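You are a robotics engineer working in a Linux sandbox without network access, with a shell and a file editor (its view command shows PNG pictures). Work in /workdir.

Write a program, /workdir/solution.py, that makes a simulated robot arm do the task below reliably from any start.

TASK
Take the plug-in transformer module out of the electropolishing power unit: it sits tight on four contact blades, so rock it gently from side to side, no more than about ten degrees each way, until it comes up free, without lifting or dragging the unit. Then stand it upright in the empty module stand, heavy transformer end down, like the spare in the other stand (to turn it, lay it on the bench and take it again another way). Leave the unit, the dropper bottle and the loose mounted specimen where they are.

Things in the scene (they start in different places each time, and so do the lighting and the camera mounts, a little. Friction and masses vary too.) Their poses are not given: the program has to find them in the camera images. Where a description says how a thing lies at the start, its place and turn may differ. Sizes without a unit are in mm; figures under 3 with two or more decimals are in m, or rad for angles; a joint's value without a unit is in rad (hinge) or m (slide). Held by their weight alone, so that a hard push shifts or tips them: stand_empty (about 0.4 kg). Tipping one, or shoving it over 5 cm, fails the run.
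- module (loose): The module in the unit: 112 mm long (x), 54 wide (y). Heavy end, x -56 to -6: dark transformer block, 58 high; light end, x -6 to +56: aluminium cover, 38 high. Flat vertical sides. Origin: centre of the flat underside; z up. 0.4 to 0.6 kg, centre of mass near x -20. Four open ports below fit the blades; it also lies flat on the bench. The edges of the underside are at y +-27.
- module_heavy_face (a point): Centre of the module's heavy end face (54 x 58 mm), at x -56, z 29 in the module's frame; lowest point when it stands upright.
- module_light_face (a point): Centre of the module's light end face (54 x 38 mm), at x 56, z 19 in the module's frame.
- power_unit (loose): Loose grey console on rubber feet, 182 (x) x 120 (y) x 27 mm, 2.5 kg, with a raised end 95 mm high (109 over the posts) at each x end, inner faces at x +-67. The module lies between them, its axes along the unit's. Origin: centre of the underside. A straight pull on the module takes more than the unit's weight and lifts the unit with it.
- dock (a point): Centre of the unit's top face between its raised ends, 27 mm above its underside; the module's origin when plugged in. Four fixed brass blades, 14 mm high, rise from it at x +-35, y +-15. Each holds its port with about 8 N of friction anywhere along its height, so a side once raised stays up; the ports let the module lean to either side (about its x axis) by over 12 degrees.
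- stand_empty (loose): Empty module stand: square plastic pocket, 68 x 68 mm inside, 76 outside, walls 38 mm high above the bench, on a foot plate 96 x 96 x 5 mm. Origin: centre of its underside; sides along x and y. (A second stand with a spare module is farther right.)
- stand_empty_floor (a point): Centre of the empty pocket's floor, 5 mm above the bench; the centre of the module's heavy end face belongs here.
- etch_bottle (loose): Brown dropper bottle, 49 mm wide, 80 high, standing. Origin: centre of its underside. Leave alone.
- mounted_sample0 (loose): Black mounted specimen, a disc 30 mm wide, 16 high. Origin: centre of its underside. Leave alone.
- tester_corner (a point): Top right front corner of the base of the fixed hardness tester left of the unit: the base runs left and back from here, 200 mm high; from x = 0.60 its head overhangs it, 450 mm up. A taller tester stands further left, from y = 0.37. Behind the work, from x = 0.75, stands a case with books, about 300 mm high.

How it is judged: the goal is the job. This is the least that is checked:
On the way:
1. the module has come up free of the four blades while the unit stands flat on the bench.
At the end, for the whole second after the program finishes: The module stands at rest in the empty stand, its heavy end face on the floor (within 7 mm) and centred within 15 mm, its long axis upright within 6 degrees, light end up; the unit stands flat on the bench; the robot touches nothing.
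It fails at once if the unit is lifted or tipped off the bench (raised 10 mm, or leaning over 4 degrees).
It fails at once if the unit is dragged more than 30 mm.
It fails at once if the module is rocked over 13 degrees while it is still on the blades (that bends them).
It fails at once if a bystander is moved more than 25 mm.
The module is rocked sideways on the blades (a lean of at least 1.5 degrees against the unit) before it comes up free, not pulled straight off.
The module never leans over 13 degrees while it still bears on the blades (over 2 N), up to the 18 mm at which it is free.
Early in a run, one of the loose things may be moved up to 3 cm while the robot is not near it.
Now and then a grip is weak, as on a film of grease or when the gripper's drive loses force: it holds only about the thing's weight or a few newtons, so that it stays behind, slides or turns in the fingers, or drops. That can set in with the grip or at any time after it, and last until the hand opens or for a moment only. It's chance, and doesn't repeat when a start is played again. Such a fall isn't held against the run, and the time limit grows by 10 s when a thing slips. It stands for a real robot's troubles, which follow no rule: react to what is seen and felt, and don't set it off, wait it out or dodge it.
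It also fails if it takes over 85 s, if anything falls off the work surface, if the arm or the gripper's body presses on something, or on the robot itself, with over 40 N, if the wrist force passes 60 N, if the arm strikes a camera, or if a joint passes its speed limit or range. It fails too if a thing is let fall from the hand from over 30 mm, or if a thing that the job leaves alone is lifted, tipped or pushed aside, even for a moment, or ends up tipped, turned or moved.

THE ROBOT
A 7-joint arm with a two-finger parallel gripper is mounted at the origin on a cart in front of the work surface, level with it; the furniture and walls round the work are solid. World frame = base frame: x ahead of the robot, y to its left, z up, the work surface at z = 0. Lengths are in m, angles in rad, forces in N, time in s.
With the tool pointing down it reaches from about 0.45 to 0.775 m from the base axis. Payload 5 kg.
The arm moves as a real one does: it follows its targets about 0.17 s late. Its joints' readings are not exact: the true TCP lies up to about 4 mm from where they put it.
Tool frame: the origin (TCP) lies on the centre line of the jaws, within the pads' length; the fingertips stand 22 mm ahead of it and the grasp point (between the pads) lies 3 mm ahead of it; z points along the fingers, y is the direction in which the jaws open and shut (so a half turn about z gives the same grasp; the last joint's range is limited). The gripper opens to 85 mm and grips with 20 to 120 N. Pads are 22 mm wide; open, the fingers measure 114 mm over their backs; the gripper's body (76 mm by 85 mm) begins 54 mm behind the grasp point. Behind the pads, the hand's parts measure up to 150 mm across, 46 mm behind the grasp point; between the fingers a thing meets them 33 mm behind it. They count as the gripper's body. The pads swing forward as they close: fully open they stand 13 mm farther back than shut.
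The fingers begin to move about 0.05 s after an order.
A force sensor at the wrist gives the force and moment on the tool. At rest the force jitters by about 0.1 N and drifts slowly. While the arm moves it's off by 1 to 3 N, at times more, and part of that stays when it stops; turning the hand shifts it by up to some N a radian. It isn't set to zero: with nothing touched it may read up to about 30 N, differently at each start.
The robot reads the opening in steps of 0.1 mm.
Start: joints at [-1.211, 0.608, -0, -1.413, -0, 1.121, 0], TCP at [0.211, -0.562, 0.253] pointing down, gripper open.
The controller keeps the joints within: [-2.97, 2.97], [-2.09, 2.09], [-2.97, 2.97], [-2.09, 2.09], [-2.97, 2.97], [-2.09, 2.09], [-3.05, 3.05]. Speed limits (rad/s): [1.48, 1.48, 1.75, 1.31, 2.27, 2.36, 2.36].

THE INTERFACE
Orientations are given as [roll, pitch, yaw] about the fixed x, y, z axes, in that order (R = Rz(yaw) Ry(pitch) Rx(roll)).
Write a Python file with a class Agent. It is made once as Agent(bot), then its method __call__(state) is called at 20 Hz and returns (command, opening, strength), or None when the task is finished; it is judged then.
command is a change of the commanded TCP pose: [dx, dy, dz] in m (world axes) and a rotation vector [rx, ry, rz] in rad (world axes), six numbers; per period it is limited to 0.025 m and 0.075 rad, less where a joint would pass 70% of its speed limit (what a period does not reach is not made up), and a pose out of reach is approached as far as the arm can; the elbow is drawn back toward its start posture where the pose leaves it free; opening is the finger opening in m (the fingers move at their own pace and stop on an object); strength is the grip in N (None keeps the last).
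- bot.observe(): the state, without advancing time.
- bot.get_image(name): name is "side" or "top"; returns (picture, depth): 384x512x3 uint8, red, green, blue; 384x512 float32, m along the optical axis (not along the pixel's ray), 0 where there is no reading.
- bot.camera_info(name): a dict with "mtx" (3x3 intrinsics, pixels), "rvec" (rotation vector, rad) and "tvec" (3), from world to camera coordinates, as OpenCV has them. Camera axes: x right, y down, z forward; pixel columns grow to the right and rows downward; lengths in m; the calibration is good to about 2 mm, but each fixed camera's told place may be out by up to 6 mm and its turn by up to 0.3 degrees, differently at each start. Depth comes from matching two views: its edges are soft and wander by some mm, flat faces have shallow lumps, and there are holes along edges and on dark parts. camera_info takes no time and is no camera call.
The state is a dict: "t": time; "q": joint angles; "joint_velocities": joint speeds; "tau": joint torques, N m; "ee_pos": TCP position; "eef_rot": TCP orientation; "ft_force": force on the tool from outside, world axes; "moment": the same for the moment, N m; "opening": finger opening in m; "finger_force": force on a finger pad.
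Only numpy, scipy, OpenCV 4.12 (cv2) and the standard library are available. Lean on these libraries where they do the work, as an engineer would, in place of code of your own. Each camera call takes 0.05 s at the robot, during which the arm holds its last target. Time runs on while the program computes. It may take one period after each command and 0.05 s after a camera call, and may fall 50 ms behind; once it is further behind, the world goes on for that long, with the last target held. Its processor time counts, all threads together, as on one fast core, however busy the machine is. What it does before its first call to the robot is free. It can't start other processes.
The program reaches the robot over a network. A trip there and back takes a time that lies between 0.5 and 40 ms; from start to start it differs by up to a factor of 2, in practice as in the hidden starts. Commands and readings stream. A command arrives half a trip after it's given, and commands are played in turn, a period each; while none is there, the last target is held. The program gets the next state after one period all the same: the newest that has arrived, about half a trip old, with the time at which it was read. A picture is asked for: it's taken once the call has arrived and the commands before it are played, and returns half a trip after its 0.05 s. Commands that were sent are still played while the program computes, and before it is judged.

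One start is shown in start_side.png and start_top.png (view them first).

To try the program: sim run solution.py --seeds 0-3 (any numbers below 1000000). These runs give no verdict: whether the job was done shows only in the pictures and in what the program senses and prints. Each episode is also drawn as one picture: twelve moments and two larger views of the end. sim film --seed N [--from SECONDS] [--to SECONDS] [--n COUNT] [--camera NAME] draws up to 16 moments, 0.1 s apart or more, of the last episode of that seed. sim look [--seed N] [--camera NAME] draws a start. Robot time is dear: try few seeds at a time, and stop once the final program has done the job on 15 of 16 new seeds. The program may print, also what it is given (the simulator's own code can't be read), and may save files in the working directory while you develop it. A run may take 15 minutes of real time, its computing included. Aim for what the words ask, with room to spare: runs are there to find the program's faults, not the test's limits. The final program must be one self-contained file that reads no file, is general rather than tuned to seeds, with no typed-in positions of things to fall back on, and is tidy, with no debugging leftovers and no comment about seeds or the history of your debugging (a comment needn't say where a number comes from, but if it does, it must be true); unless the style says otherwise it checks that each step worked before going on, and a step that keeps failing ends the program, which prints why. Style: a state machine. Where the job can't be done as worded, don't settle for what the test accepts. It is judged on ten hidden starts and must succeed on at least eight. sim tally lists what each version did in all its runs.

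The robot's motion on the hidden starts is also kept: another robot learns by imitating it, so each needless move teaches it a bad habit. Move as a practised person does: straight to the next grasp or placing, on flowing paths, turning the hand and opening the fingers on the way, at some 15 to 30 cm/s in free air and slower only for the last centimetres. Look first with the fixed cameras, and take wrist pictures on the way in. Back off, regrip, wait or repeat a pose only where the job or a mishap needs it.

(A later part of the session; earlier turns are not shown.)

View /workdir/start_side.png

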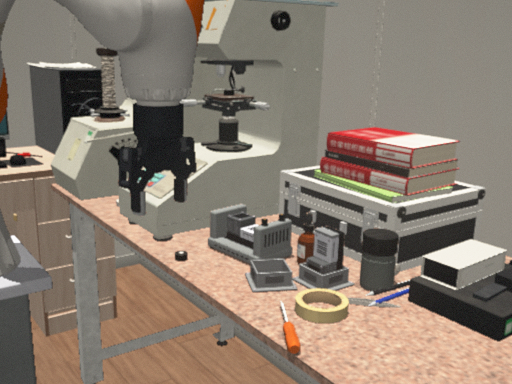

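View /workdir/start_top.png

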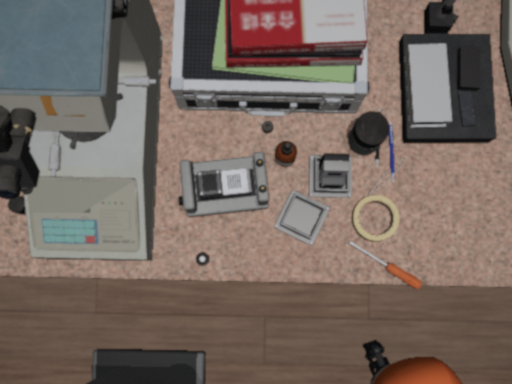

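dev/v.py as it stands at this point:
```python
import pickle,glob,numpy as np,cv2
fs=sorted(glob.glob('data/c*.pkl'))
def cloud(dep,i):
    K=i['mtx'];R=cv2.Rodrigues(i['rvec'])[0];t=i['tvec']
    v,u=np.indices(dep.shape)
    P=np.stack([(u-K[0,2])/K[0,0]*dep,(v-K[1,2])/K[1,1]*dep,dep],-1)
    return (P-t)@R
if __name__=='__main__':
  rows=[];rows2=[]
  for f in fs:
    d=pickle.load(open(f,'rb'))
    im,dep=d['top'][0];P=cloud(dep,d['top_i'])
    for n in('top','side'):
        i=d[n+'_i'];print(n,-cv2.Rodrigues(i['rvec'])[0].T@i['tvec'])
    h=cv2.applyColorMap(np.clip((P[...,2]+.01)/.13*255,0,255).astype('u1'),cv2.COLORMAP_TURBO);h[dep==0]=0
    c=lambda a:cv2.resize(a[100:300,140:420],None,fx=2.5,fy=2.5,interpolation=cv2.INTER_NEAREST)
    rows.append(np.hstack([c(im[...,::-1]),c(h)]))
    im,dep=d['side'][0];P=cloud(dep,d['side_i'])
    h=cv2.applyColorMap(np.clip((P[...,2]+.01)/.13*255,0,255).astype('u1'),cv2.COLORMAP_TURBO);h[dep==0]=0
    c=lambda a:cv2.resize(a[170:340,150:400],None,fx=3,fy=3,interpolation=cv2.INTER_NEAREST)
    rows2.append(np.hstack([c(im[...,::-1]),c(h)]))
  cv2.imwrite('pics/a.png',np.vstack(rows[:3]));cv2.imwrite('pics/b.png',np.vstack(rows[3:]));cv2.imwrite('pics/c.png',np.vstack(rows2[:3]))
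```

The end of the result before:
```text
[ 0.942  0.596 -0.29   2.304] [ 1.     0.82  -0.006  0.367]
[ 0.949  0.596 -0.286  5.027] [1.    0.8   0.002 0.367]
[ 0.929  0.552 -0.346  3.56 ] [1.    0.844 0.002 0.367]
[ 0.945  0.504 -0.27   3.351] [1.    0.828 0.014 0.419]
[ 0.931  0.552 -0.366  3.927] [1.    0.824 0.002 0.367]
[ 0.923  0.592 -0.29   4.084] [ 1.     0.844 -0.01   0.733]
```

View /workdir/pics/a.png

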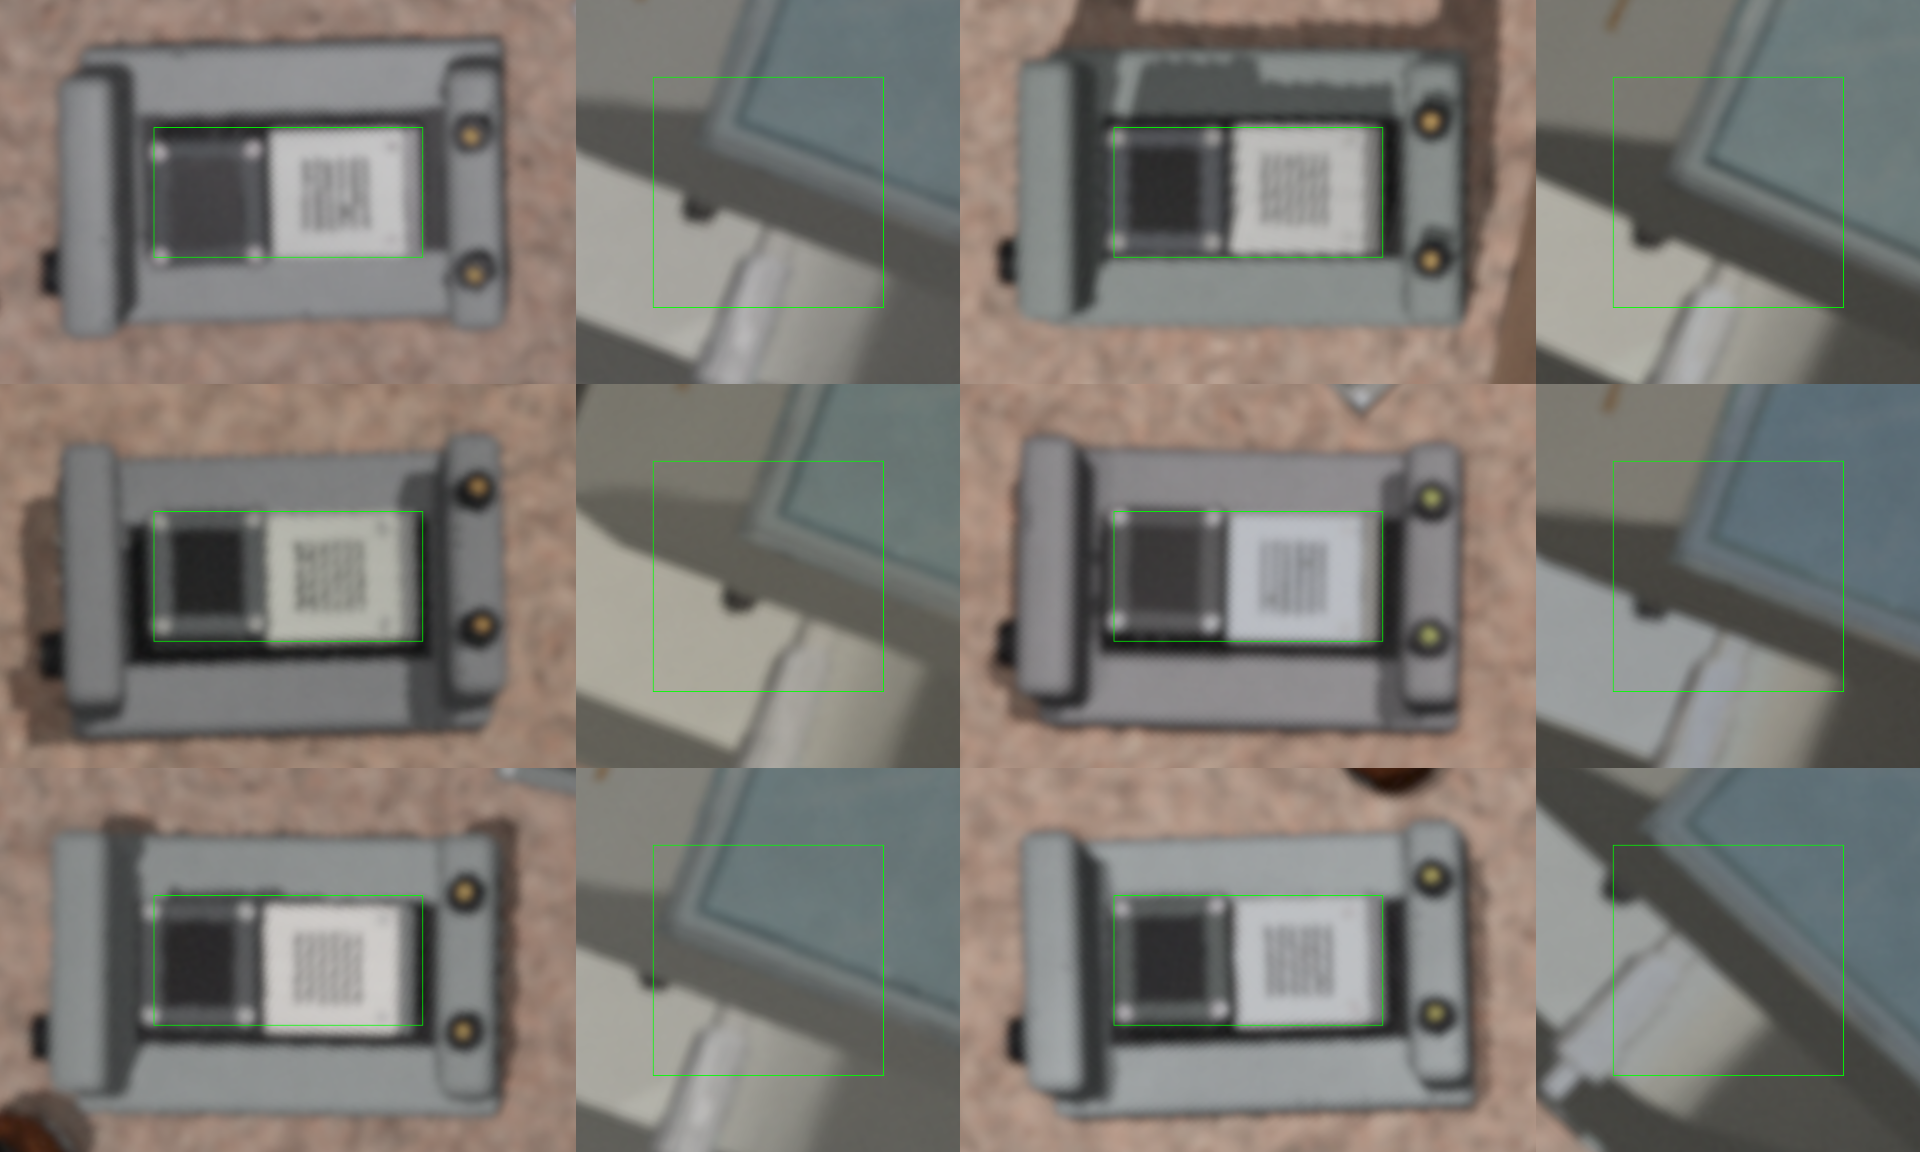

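```bash
cd /workdir; cat > dev/vis.py <<'E'
import itertools
import cv2
import numpy as np
from scipy.spatial.transform import Rotation

cv2.setNumThreads(1)
MM = 1e-3
UP = np.array([0.0, 0.0, 1.0])


# ---------------------------------------------------------------- geometry

def frame(position=(0, 0, 0), rpy=(0, 0, 0)):
    """4x4 transform from a position and [roll, pitch, yaw]."""
    T = np.eye(4)
    T[:3, :3] = Rotation.from_euler("xyz", rpy).as_matrix()
    T[:3, 3] = position
    return T


def apply(T, points):
    return np.asarray(points) @ T[:3, :3].T + T[:3, 3]


def heading(v):
    return np.arctan2(v[1], v[0])


def wrap(angle):
    return (angle + np.pi) % (2 * np.pi) - np.pi


def nudged(T, twist):
    """T shifted by twist[:3] and turned about its own origin by twist[3:], world axes."""
    out = T.copy()
    out[:3, :3] = Rotation.from_rotvec(twist[3:]).as_matrix() @ T[:3, :3]
    out[:3, 3] += twist[:3]
    return out


class Shape:
    """A union of boxes, each (x0, x1, y0, y1, z0, z1) in mm."""

    def __init__(self, *boxes):
        boxes = np.array(boxes) * MM
        self.lo, self.hi = boxes[:, 0::2], boxes[:, 1::2]
        pieces = []
        for lo, hi in zip(self.lo, self.hi):
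            for axis in range(3):
                count = round((hi - lo)[axis] / (12 * MM))
                others = [k for k in range(3) if k != axis]
                if count == 0:
                    continue
                for corner in itertools.product(*[(lo[k], hi[k]) for k in others]):
                    line = np.empty((count * 4, 3))
                    line[:, axis] = np.linspace(lo[axis] + 3 * MM, hi[axis] - 3 * MM, count * 4)
                    line[:, others] = corner
                    pieces.append(line.reshape(count, 4, 3))
        self.edges = np.concatenate(pieces)  # short pieces of edge, four points each

    def hit(self, origin, direction, grow=0.0):
        """Ray parameter at which each ray enters the shape, inf for a miss."""
        inverse = 1 / np.where(np.abs(direction) < 1e-9, 1e-9, direction)[..., None, :]
        a = (self.lo - grow - origin[..., None, :]) * inverse
        b = (self.hi + grow - origin[..., None, :]) * inverse
        enter, leave = np.minimum(a, b).max(-1), np.maximum(a, b).min(-1)
        return np.where((enter < leave) & (leave > 0), enter, np.inf).min(-1)

    def distance(self, points):
        """Signed distance of points from the surface."""
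        d = np.abs(points[..., None, :] - (self.lo + self.hi) / 2) - (self.hi - self.lo) / 2
        return (np.linalg.norm(np.maximum(d, 0), axis=-1) + np.minimum(d.max(-1), 0)).min(-1)

    def heights(self, x, y):
        """Height of the top surface over the points (x, y)."""
        inside = ((x[..., None] >= self.lo[:, 0]) & (x[..., None] < self.hi[:, 0])
                  & (y[..., None] >= self.lo[:, 1]) & (y[..., None] < self.hi[:, 1]))
        return (inside * self.hi[:, 2]).max(-1)


UNIT_BOXES = (-91, 91, -60, 60, 0, 27), (-91, -67, -60, 60, 27, 95), (67, 91, -60, 60, 27, 95)
MODULE = Shape((-56, -6, -27, 27, 0, 58), (-6, 56, -27, 27, 0, 38))
UNIT = Shape(*UNIT_BOXES)
LOADED_UNIT = Shape(*UNIT_BOXES, (-56, -6, -27, 27, 27, 85), (-6, 56, -27, 27, 27, 65))
STAND = Shape((-48, 48, -48, 48, 0, 5), (-38, -34, -38, 38, 5, 38), (34, 38, -38, 38, 5, 38),
              (-38, 38, -38, -34, 5, 38), (-38, 38, 34, 38, 5, 38))

# ---------------------------------------------------------------- vision

CELL = 4 * MM
MAP_X, MAP_Y = np.arange(0.24, 0.90, CELL), np.arange(-0.84, 0.20, CELL)
MAP_ORIGIN = np.array([MAP_X[0], MAP_Y[0]])
PLANAR = np.array([[MM, 0, 0, 0, 0, 0], [0, MM, 0, 0, 0, 0], [0, 0, 0, 0, 0, 0.015]])


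class Camera:
    def __init__(self, info):
        self.K = np.array(info["mtx"], float)
        self.R = cv2.Rodrigues(np.array(info["rvec"], float))[0]
        self.centre = -self.R.T @ np.ravel(info["tvec"])
        v, u = np.indices((384, 512))
        rays = np.stack([u, v, np.ones_like(u)], -1) @ np.linalg.inv(self.K).T @ self.R
        self.rays = rays.astype(np.float32)
        self.depth_scale = 1.0

    def project(self, points):
        """Pixels and depths of world points."""
        p = (points - self.centre) @ (self.K @ self.R).T
        return p[..., :2] / p[..., 2:], p[..., 2]

    def level(self, depth):
        """Set the depth scale that puts the bench at z = 0."""
        p = (self.centre + self.rays[::3, ::3] * depth[::3, ::3, None]).reshape(-1, 3)
        near = (np.abs(p[:, 2]) < 0.025) & (p[:, 0] > 0.35) & (np.hypot(p[:, 0], p[:, 1]) < 0.85)
        z = p[near, 2]
        z = z[np.abs(z - np.median(z)) < 0.008]
        self.depth_scale = self.centre[2] / (self.centre[2] - np.median(z))


class View:
    """One picture with its smoothed depth."""

    def __init__(self, camera, picture, depth):
        self.camera = camera
        self.picture = picture
        self.depth = cv2.medianBlur(depth, 3) * np.float32(camera.depth_scale)
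        # Brightness and two colour differences; colour weighs more, as shadows change it less.
        mix = np.array([[0.33, 0.33, 0.33], [2.0, -1.5, -0.5], [0.0, 1.0, -1.0]], np.float32)
        self.colour = cv2.transform(picture.astype(np.float32), mix)

    def points(self):
        return self.camera.centre.astype(np.float32) + self.camera.rays * self.depth[..., None]

    def depth_at(self, pixels):
        u, v = np.rint(pixels).astype(int).T
        return self.depth[v.clip(0, 383), u.clip(0, 511)].T

    def height_map(self):
        """Mean height seen in each map cell; cells that are not seen take their neighbours'."""
        p = self.points()[self.depth > 0]
        i, j = np.rint((p[:, :2] - MAP_ORIGIN) / CELL).astype(int).T
        inside = (i >= 0) & (i < len(MAP_X)) & (j >= 0) & (j < len(MAP_Y)) & (p[:, 2] > -0.03)
        index, size = i[inside] * len(MAP_Y) + j[inside], len(MAP_X) * len(MAP_Y)
        count = np.bincount(index, minlength=size)
        mean = np.bincount(index, p[inside, 2], size) / np.maximum(count, 1)
        return mean.reshape(len(MAP_X), -1).astype(np.float32)


class Finder:
    """Finds a shape that stands on the bench by matching its heights against a height map."""

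    def __init__(self, shape, reach, yaws, rim):
        self.reach, self.templates = reach, []
        x, y = np.meshgrid(*[np.arange(-reach, reach + MM / 2, MM)] * 2, indexing="ij")
        for yaw in yaws:
            c, s = np.cos(yaw), np.sin(yaw)
            heights = shape.heights(c * x + s * y, c * y - s * x).astype(np.float32)
            heights = cv2.GaussianBlur(heights, (0, 0), rim)[::4, ::4].copy()
            self.templates.append((yaw, heights))

    def find(self, heights):
        best = (np.inf,)
        for yaw, template in self.templates:
            error, _, (j, i), _ = cv2.minMaxLoc(cv2.matchTemplate(heights, template, cv2.TM_SQDIFF))
            best = min(best, (error / np.sum(template ** 2), MAP_X[i], MAP_Y[j], yaw))
        error, x, y, yaw = best
        return frame((x + self.reach, y + self.reach, 0), (0, 0, yaw)), error


def edge_profiles(view, shape, T, twists):
    """For each visible piece of edge: the picture's contrast across it, and how the twists move it."""
    camera = view.camera
    middle = shape.edges.mean(1)
    eye = apply(np.linalg.inv(T), camera.centre)
    pixels, depth = camera.project(apply(T, shape.edges))
    along = pixels[:, -1] - pixels[:, 0]
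    length = np.linalg.norm(along, axis=1)
    seen = view.depth_at(pixels)
    facing = np.isinf(shape.hit(middle, eye - middle, -0.3 * MM)) & (length > 1.5)
    shown = facing & ~((seen > 0) & (seen < depth - 0.035)).any(1)
    if not shown.any():
        return np.zeros((0, 97)), np.zeros((0, len(twists))), 0.0
    normal = along[shown, ::-1] * (1, -1) / length[shown, None]
    across = pixels[shown, :, None] + np.linspace(-12, 12, 97)[:, None] * normal[:, None, None]
    colour = cv2.remap(view.colour, across.reshape(-1, 97, 2).astype(np.float32), None, cv2.INTER_CUBIC)
    slope = np.gradient(colour.reshape(-1, 4, 97, 3).mean(1), 0.25, axis=1)
    contrast = np.sqrt(np.linalg.norm(slope, axis=2)) * length[shown, None]
    here = camera.project(apply(T, middle[shown]))[0]
    moved = [camera.project(apply(nudged(T, twist), middle[shown]))[0] for twist in twists]
    return contrast, ((moved - here) * normal).sum(2).T, shown.sum() / facing.sum()


def fit_edges(views, shape, T, twists, steps=(2.0, 0.6)):
    """Move T along the twists until the shape's edges lie on the pictures' edges.

    Returns the pose, the edges' contrast against that beside them, and the share of them in sight."""
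    grid = np.array(list(itertools.product(range(-4, 5), repeat=len(twists))), np.float32)
    for step in steps:
        parts = [edge_profiles(view, shape, T, twists * step) for view in views]
        contrast = np.concatenate([part[0] for part in parts])
        if len(contrast) < 8:
            return T, 0.0, 0.0
        shift = grid @ np.concatenate([part[1] for part in parts]).T.astype(np.float32)
        index = (shift * 4 + 48.5).astype(int).clip(0, 96)
        score = contrast[np.arange(len(contrast)), index].sum(1)
        T = nudged(T, grid[score.argmax()] @ twists * step)
    return T, score.max() / contrast.mean(1).sum(), max(part[2] for part in parts)
E
cat > dev/t1.py <<'E'
import sys,time,pickle,glob;sys.path.insert(0,'dev')
from vis import *
def draw(view,shape,T,c,k=6,r=45):
    uv=view.camera.project(c)[0];u0,v0=(uv-r).astype(int)
    im=cv2.warpAffine(view.picture[...,::-1],np.array([[k,0,-u0*k],[0,k,-v0*k]],float),(2*r*k,2*r*k),flags=cv2.INTER_CUBIC)
    for sh,T in zip(shape,T):
      P=sh.edges.reshape(-1,3);eye=apply(np.linalg.inv(T),view.camera.centre)
      P=P[np.isinf(sh.hit(P,eye-P,-.0003))]
      for p in view.camera.project(apply(T,P))[0]: cv2.circle(im,tuple(np.rint((p-(u0,v0))*k).astype(int)),1,(0,255,0),-1)
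    return im
def desc(T): return np.r_[T[:3,3]*1e3,Rotation.from_matrix(T[:3,:3]).as_euler('xyz',degrees=True)].round(1)
if __name__=='__main__':
  FU=Finder(LOADED_UNIT,.096,np.radians(np.arange(0,360,6)),3.5);FS=Finder(STAND,.044,np.radians(np.arange(0,90,7.5)),4.5)
  o=[]
  for f in sorted(glob.glob('data/c*.pkl')):
    d=pickle.load(open(f,'rb'));top=Camera(d['top_i']);side=Camera(d['side_i']);top.level(d['top'][0][1]);side.level(d['side'][0][1])
    t=time.time();v=View(top,*d['top'][0]);H=v.height_map();t1=time.time();U,e=FU.find(H);S,e2=FS.find(H);t2=time.time()
    print(f,'coarse',desc(U),round(e,3),desc(S),round(e2,3),t1-t,t2-t1)
    U,a,b=fit_edges([v],LOADED_UNIT,U,PLANAR);S,a2,b2=fit_edges([v],STAND,S,PLANAR*[[1],[1],[2]]);print('   fine',desc(U),a,b,desc(S),a2,b2,time.time()-t2)
    w=View(side,*d['side'][0]);tw=np.c_[side.R[:2],np.zeros((2,3))]*MM
    U2,a,b=fit_edges([w],LOADED_UNIT,U,tw,(4,1.5,.5));S2,a2,b2=fit_edges([w],STAND,S,tw,(4,1.5,.5));print('   side',(side.R@(U2-U)[:3,3]*1e3).round(1),a,b,(side.R@(S2-S)[:3,3]*1e3).round(1),a2,b2)
    o.append(np.vstack([draw(v,[LOADED_UNIT],[U],U[:3,3],4,55),draw(v,[STAND],[S],S[:3,3],8,27)[:,list(range(432))+[0]*8],draw(w,[LOADED_UNIT],[U2],U[:3,3]+[0,0,.04],4,55),draw(w,[STAND],[S2],S[:3,3],5,44)]))
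  cv2.imwrite('pics/a.png',np.hstack(o[:3]));cv2.imwrite('pics/b.png',np.hstack(o[3:]))
E
OMP_NUM_THREADS=1 python3 dev/t1.py
```

View /workdir/pics/a.png

View /workdir/pics/b.png

```text
data/c0_29541.pkl coarse [ 596. -292.    0.    0.    0.  132.] 0.064 [ 436. -192.    0.    0.    0.   75.] 0.175 0.009139776229858398 0.04123401641845703
   fine [ 596.8 -290.6    0.     0.     0.   133.2] 2.053007484401087 0.8222222222222222 [ 433.4 -190.8    0.     0.     0.    70.5] 1.9599543501804353 1.0 0.013828516006469727
   side [-0.5  4.   0. ] 1.7301040628614748 0.765625 [ 2.   3.5 -0. ] 1.87174731661724 1.0
data/c1_9466.pkl coarse [ 596. -284.    0.    0.    0.  -72.] 0.042 [ 444.  -512.     0.     0.     0.    82.5] 0.137 0.007823467254638672 0.039757728576660156
   fine [ 593.4 -283.4    0.     0.     0.   -70.3] 1.9370859840536359 0.9407894736842105 [ 447.4 -508.6    0.     0.     0.    83.5] 1.7051454586980506 1.0 0.01297760009765625
   side [11.5  6.5 -0. ] 1.4059791710081055 0.8423645320197044 [12.5  6.  -0. ] 1.871709932683568 0.9922480620155039
data/c2_32444.pkl coarse [ 552. -344.    0.    0.    0. -156.] 0.071 [ 476.  -512.     0.     0.     0.     7.5] 0.117 0.007299184799194336 0.039816856384277344
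   fine [ 554.  -341.4    0.     0.     0.  -156.5] 2.070271509825626 0.8444444444444444 [ 471.4 -514.6    0.     0.     0.    12. ] 1.8203912979674912 1.0 0.013223886489868164
   side [ 0.5  8.  -0. ] 1.4280238124981304 0.9322916666666666 [-3.  5.  0.] 1.8423466056890279 0.9921875
data/c3_2422.pkl coarse [ 504. -272.    0.    0.    0. -168.] 0.052 [ 484.  -464.     0.     0.     0.    82.5] 0.107 0.008485794067382812 0.04012012481689453
   fine [ 504.8 -270.6    0.     0.     0.  -168. ] 1.9659477014542739 0.7834394904458599 [ 484.  -461.4    0.     0.     0.    79.1] 1.829988448661177 1.0 0.012728214263916016
   side [ 3.5  1.  -0. ] 1.2889938087683546 0.995 [-4.  -2.5  0. ] 1.8533161580346165 1.0
data/c4_14542.pkl coarse [ 552. -364.    0.    0.    0. -138.] 0.067 [ 432.  -188.     0.     0.     0.    67.5] 0.202 0.008350849151611328 0.039917945861816406
   fine [ 553.2 -364.     0.     0.     0.  -136.3] 2.103598267220888 0.9222222222222223 [ 430.8 -187.4    0.     0.     0.    64.1] 1.8546271306401543 1.0 0.014295578002929688
   side [ 7.  -1.5  0. ] 1.490278937985145 0.9929577464788732 [-1.5 -2.5  0. ] 1.994582334310745 0.9864864864864865
data/c5_73362.pkl coarse [ 592. -288.    0.    0.    0. -126.] 0.077 [ 452. -224.    0.    0.    0.   75.] 0.067 0.007938146591186523 0.04022550582885742
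   fine [ 590.  -289.4    0.     0.     0.  -124.8] 1.980398283236322 0.9333333333333333 [ 450.6 -225.4    0.     0.     0.    72.6] 1.7762907617121269 1.0 0.013658285140991211
   side [ 8.5  5.  -0. ] 1.679996351951307 0.9652173913043478 [5.5 2.5 0. ] 2.016653815808589 1.0
```

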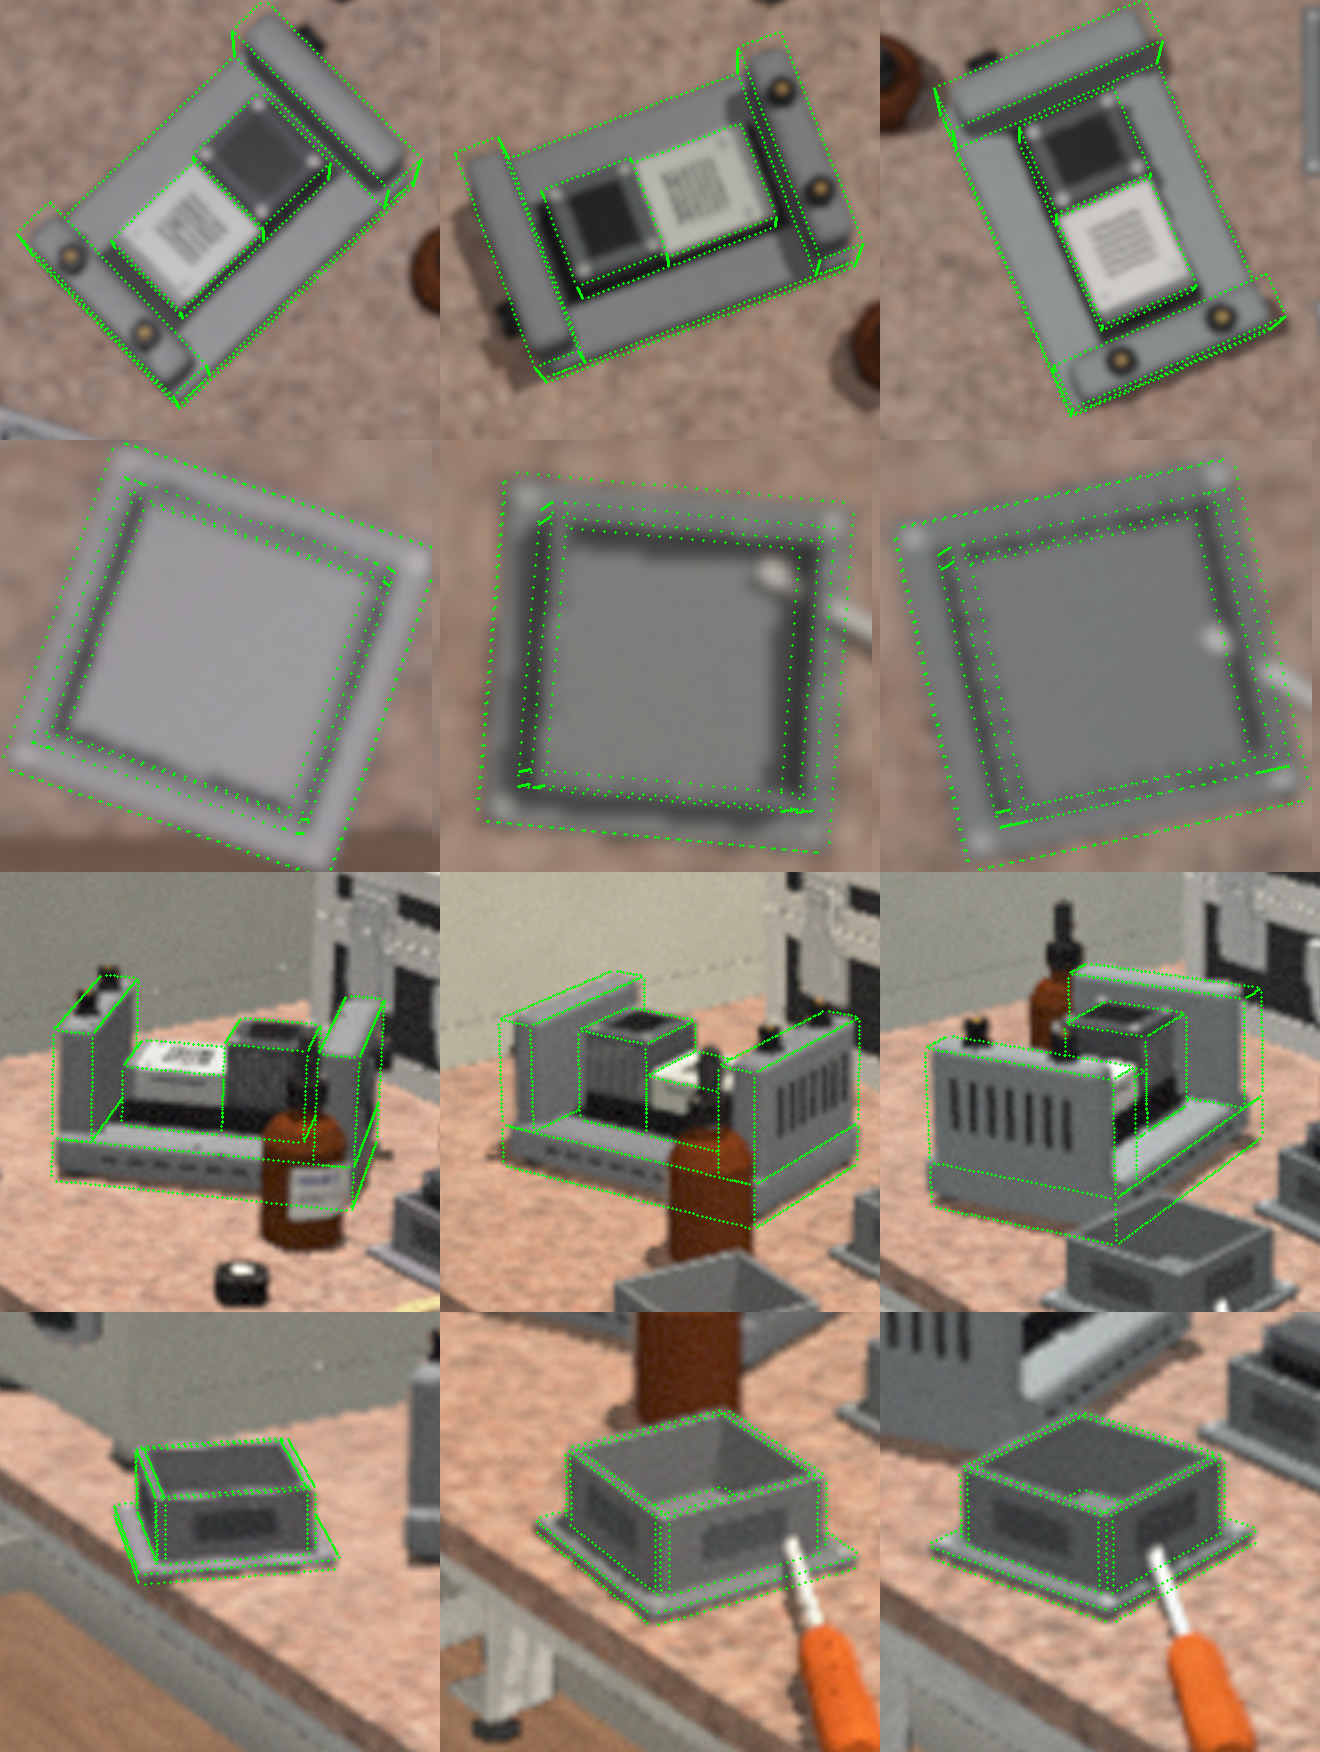

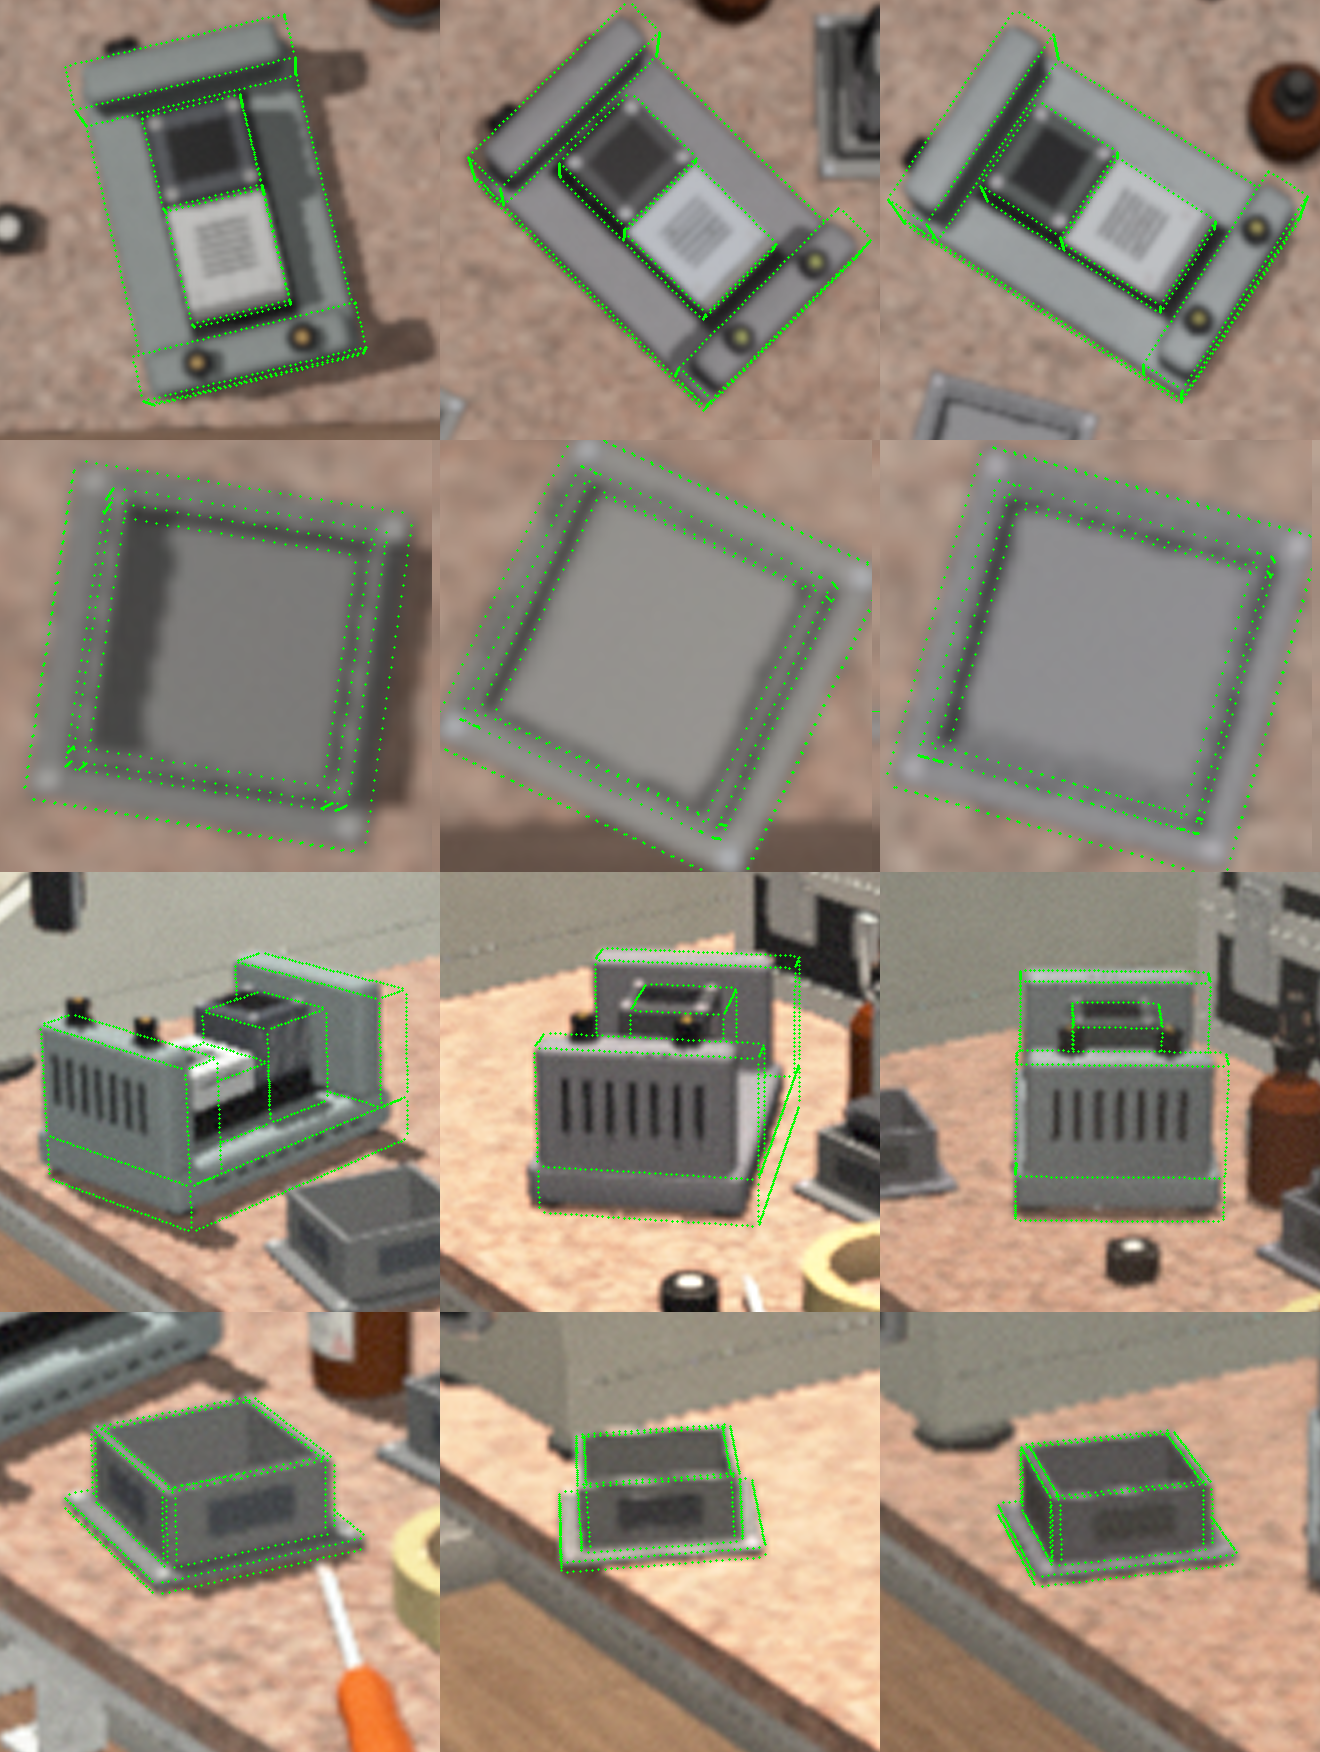

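```bash
cd /workdir; python3 - <<'E'
s=open('dev/vis.py').read()
s=s.replace("(-91, 91, -60, 60, 0, 27), (-91, -67, -60, 60, 27, 95), (67, 91, -60, 60, 27, 95)","(-91, 91, -60, 60, 4, 27), (-89, -67, -55, 55, 27, 95), (67, 89, -55, 55, 27, 95)")
open('dev/vis.py','w').write(s)
E
OMP_NUM_THREADS=1 python3 dev/t1.py | grep -v coarse
cat dev/vis.py > dev/e1.py; cat >> dev/e1.py <<'E'
import pickle
FLIP=Rotation.from_euler('x',np.pi)
def rot(p): return Rotation.from_euler('xyz',p[3:])*FLIP
class Agent:
    def __init__(s,bot):
        s.bot=bot;s.g=s.run();s.log=[];s.op=.085;s.f=20;s.tag='';s.ims=[]
        s.FU=Finder(LOADED_UNIT,.096,np.radians(np.arange(0,360,6)),3.5)
    def __call__(s,st):
        s.st=st
        if not s.log:
            s.p=np.r_[st['ee_pos'],0,0,st['eef_rot'][2]]
        old=s.p.copy()
        try: next(s.g)
        except StopIteration:
            pickle.dump((s.log,s.ims),open('/workdir/data/e1.pkl','wb'));return None
        s.log.append(dict(st,p=s.p.copy(),op=s.op,tag=s.tag))
        return np.r_[s.p[:3]-old[:3],(rot(s.p)*rot(old).inv()).as_rotvec()],s.op,s.f
    def go(s,p,T,w=0):
        a=s.p.copy();n=int(T*20)
        for k in range(1,n+1):
            s.p=a+(p-a)*(.5-.5*np.cos(np.pi*k/n));yield
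        for k in range(int(w*20)): yield
    def snap(s): s.ims.append((s.st,s.bot.get_image('top'),s.bot.get_image('side'),s.bot.camera_info('top'),s.bot.camera_info('side')))
    def run(s):
        yield
        top=Camera(s.bot.camera_info('top'));im=s.bot.get_image('top');top.level(im[1]);v=View(top,*im)
        U,e=s.FU.find(v.height_map());U=fit_edges([v],LOADED_UNIT,U,PLANAR)[0]
        yaw=heading(U[:3,0]);yaw=(yaw+.5+np.pi/2)%np.pi-np.pi/2-.5
        g=np.r_[apply(U,[-.018,0,.027+.035+.003]),0,0,yaw];Y=np.r_[-np.sin(yaw),np.cos(yaw),0]
        s.tag='go';yield from s.go(g+[0,0,.1,0,0,0],2.5,.5);s.snap()
        s.tag='down';yield from s.go(g,1,.6);s.snap()
        F0=s.st['ft_force'].copy();s.tag='close'
        for k in range(100):
            f=(s.st['ft_force']-F0)@Y
            if abs(f)>2:
                s.p=s.p+np.r_[Y*np.sign(f)*.0003,0,0,0]
            else: s.op-=.001
            yield
            if s.op<.048:break
        s.tag='grip';s.op=0;s.f=80
        for k in range(15): yield
        for n,d in (('y',np.r_[Y*.0005,0,0,0]),('z',np.r_[0,0,.0005,0,0,0]),('x',np.r_[Y[1]*.0005,-Y[0]*.0005,0,0,0,0])):
            s.tag=n;a=s.p.copy()
            yield from s.go(a+d,.05,.6);yield from s.go(a,.05,.6)
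        s.tag='rock';b=s.p.copy();hz=.038;lat=0;up=0
        for k in range(240):
            F=s.st['ft_force']-F0
            lat+=np.clip((F@Y)*.00003,-.0005,.0005);up+=np.clip((F[2]+14)*.00003,-.0005,.0005)
            th=np.radians(7)*np.sin(k*2*np.pi/50)
            s.p=b+np.r_[Y*(lat-(hz-.007)*np.sin(th))+UP*(up+hz*(np.cos(th)-1)),th,0,0]
            yield
            if up>.024 or np.linalg.norm(F)>35:break
        s.tag='end';s.snap()
        if up>.024:
            p=s.p.copy();p[3]=0;p[2]+=.01;yield from s.go(p,.5,.6);s.snap()
            p[2]+=.12;yield from s.go(p,1,.6);s.snap()
            p[4]=.8;yield from s.go(p,1.2,.6);s.snap()
            p[4]=-.5;yield from s.go(p,1.8,.6);s.snap()
E
sim run dev/e1.py --seeds 1
cat > dev/l1.py <<'E'
import pickle,numpy as np
np.set_printoptions(suppress=True,linewidth=200,precision=2)
L,I=pickle.load(open('data/e1.pkl','rb'))
k0=[i for i,l in enumerate(L) if l['tag']=='close'][0];F0=L[k0]['ft_force'];M0=L[k0]['moment'];g=L[k0]['p'];y=g[5];R=np.array([[np.cos(y),np.sin(y),0],[-np.sin(y),np.cos(y),0],[0,0,1]])
for i,l in enumerate(L):
    if l['tag'] in('go','down','end') and i%5: continue
    if l['tag'] in('x','y','z','rock','grip') and i%2: continue
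    print('%.2f'%l['t'],l['tag'],(R@(l['p'][:3]-g[:3])*1e3).round(1),(R@(l['ee_pos']-g[:3])*1e3).round(1),'%.1f %.1f'%(np.degrees(l['p'][3]),np.degrees(l['eef_rot'][0])%360-180),'F',(R@(l['ft_force']-F0)).round(1),R@(l['moment']-M0),'%.1f %.1f %.1f'%(l['op']*1e3,l['opening']*1e3,l['finger_force']),l['q'] if l['tag'] in('go','end') else '')
E
python3 dev/l1.py
```

```text
   fine [ 596.8 -290.6    0.     0.     0.   133.7] 2.0874240954385517 0.8171428571428572 [ 433.4 -190.8    0.     0.     0.    70.5] 1.9599543501804353 1.0 0.01395273208618164
   side [-0.   4.5  0. ] 1.869874393225808 0.732824427480916 [ 2.   3.5 -0. ] 1.87174731661724 1.0
   fine [ 593.4 -284.6    0.     0.     0.   -71.3] 1.9566591005791483 0.9256756756756757 [ 447.4 -508.6    0.     0.     0.    83.5] 1.7051454586980506 1.0 0.012628316879272461
   side [13.   6.5 -0. ] 1.5721248965143544 0.85 [12.5  6.  -0. ] 1.871709932683568 0.9922480620155039
   fine [ 554.  -341.4    0.     0.     0.  -156.5] 2.06613155229706 0.84 [ 471.4 -514.6    0.     0.     0.    12. ] 1.8203912979674912 1.0 0.013778209686279297
   side [-6.  7. -0.] 1.3916452913641941 0.9308510638297872 [-3.  5.  0.] 1.8423466056890279 0.9921875
   fine [ 504.8 -270.6    0.     0.     0.  -168. ] 2.01703042992463 0.7861635220125787 [ 484.  -461.4    0.     0.     0.    79.1] 1.829988448661177 1.0 0.012595176696777344
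   side [-6.  -3.5 -0. ] 1.4358659182482663 1.0 [-4.  -2.5  0. ] 1.8533161580346165 1.0
   fine [ 552.6 -364.     0.     0.     0.  -135.8] 2.085011491839284 0.9195402298850575 [ 430.8 -187.4    0.     0.     0.    64.1] 1.8546271306401543 1.0 0.014445066452026367
   side [-0.5 -1.  -0. ] 1.8435768101408283 0.9928057553956835 [-1.5 -2.5  0. ] 1.994582334310745 0.9864864864864865
   fine [ 590.  -289.4    0.     0.     0.  -124.8] 2.0355766030249107 0.9142857142857143 [ 450.6 -225.4    0.     0.     0.    72.6] 1.7762907617121269 1.0 0.014513254165649414
   side [3.5 5.5 0. ] 1.689678134186449 0.9826086956521739 [5.5 2.5 0. ] 2.016653815808589 1.0
seed 1: stopped at 23.91 s: the arm or the gripper's body pressed on something with over 40 N (arm wrist2 on vickers_tester_c4) (23.91 s)
  peaks (forces smoothed over 0.04 s; joint_speed as a share of its limit): {'wrist_N': 14.49, 'joint_speed': 0.7}
seed 1 drawn, picture: /workdir/pics/film_7_1.png
1 run
Traceback (most recent call last):
  File "/workdir/dev/l1.py", line 3, in <module>
    L,I=pickle.load(open('data/e1.pkl','rb'))
                    ~~~~^^^^^^^^^^^^^^^^^^^^
FileNotFoundError: [Errno 2] No such file or directory: 'data/e1.pkl'
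```

View /workdir/pics/film_7_1.png

```bash
cd /workdir; sed -i 's/p\[4\]=.8;yield from s.go(p,1.2,.6);s.snap()/p[4]=.8;p[:2]=.47,-.4;yield from s.go(p,1.5,.6);s.snap()/; s/p\[4\]=-.5;yield from s.go(p,1.8,.6);s.snap()/p[5]-=.7;p[:2]=.45,-.3;yield from s.go(p,1.5,.6);s.snap()/' dev/e1.py
sed -i "s/^        s.log.append(dict.*/&\n        if len(s.log)%40==0: pickle.dump((s.log,[]),open('\/workdir\/data\/e1.pkl','wb'))/" dev/e1.py; sim film --seed 1 --from 21 --to 24 --n 6
```

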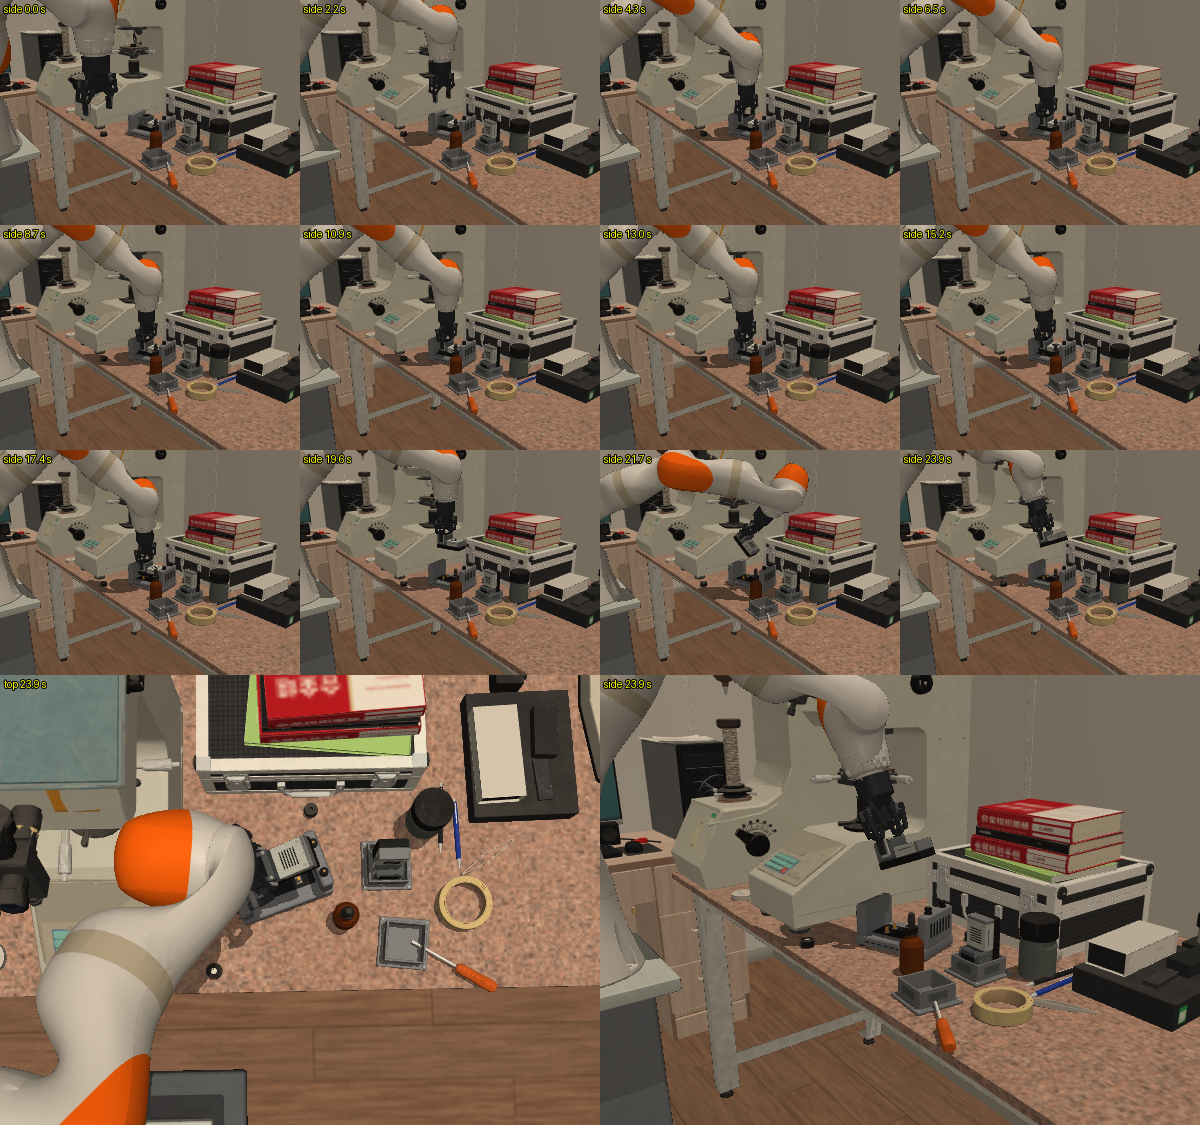

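```text
picture: /workdir/pics/part_0_1.png
```

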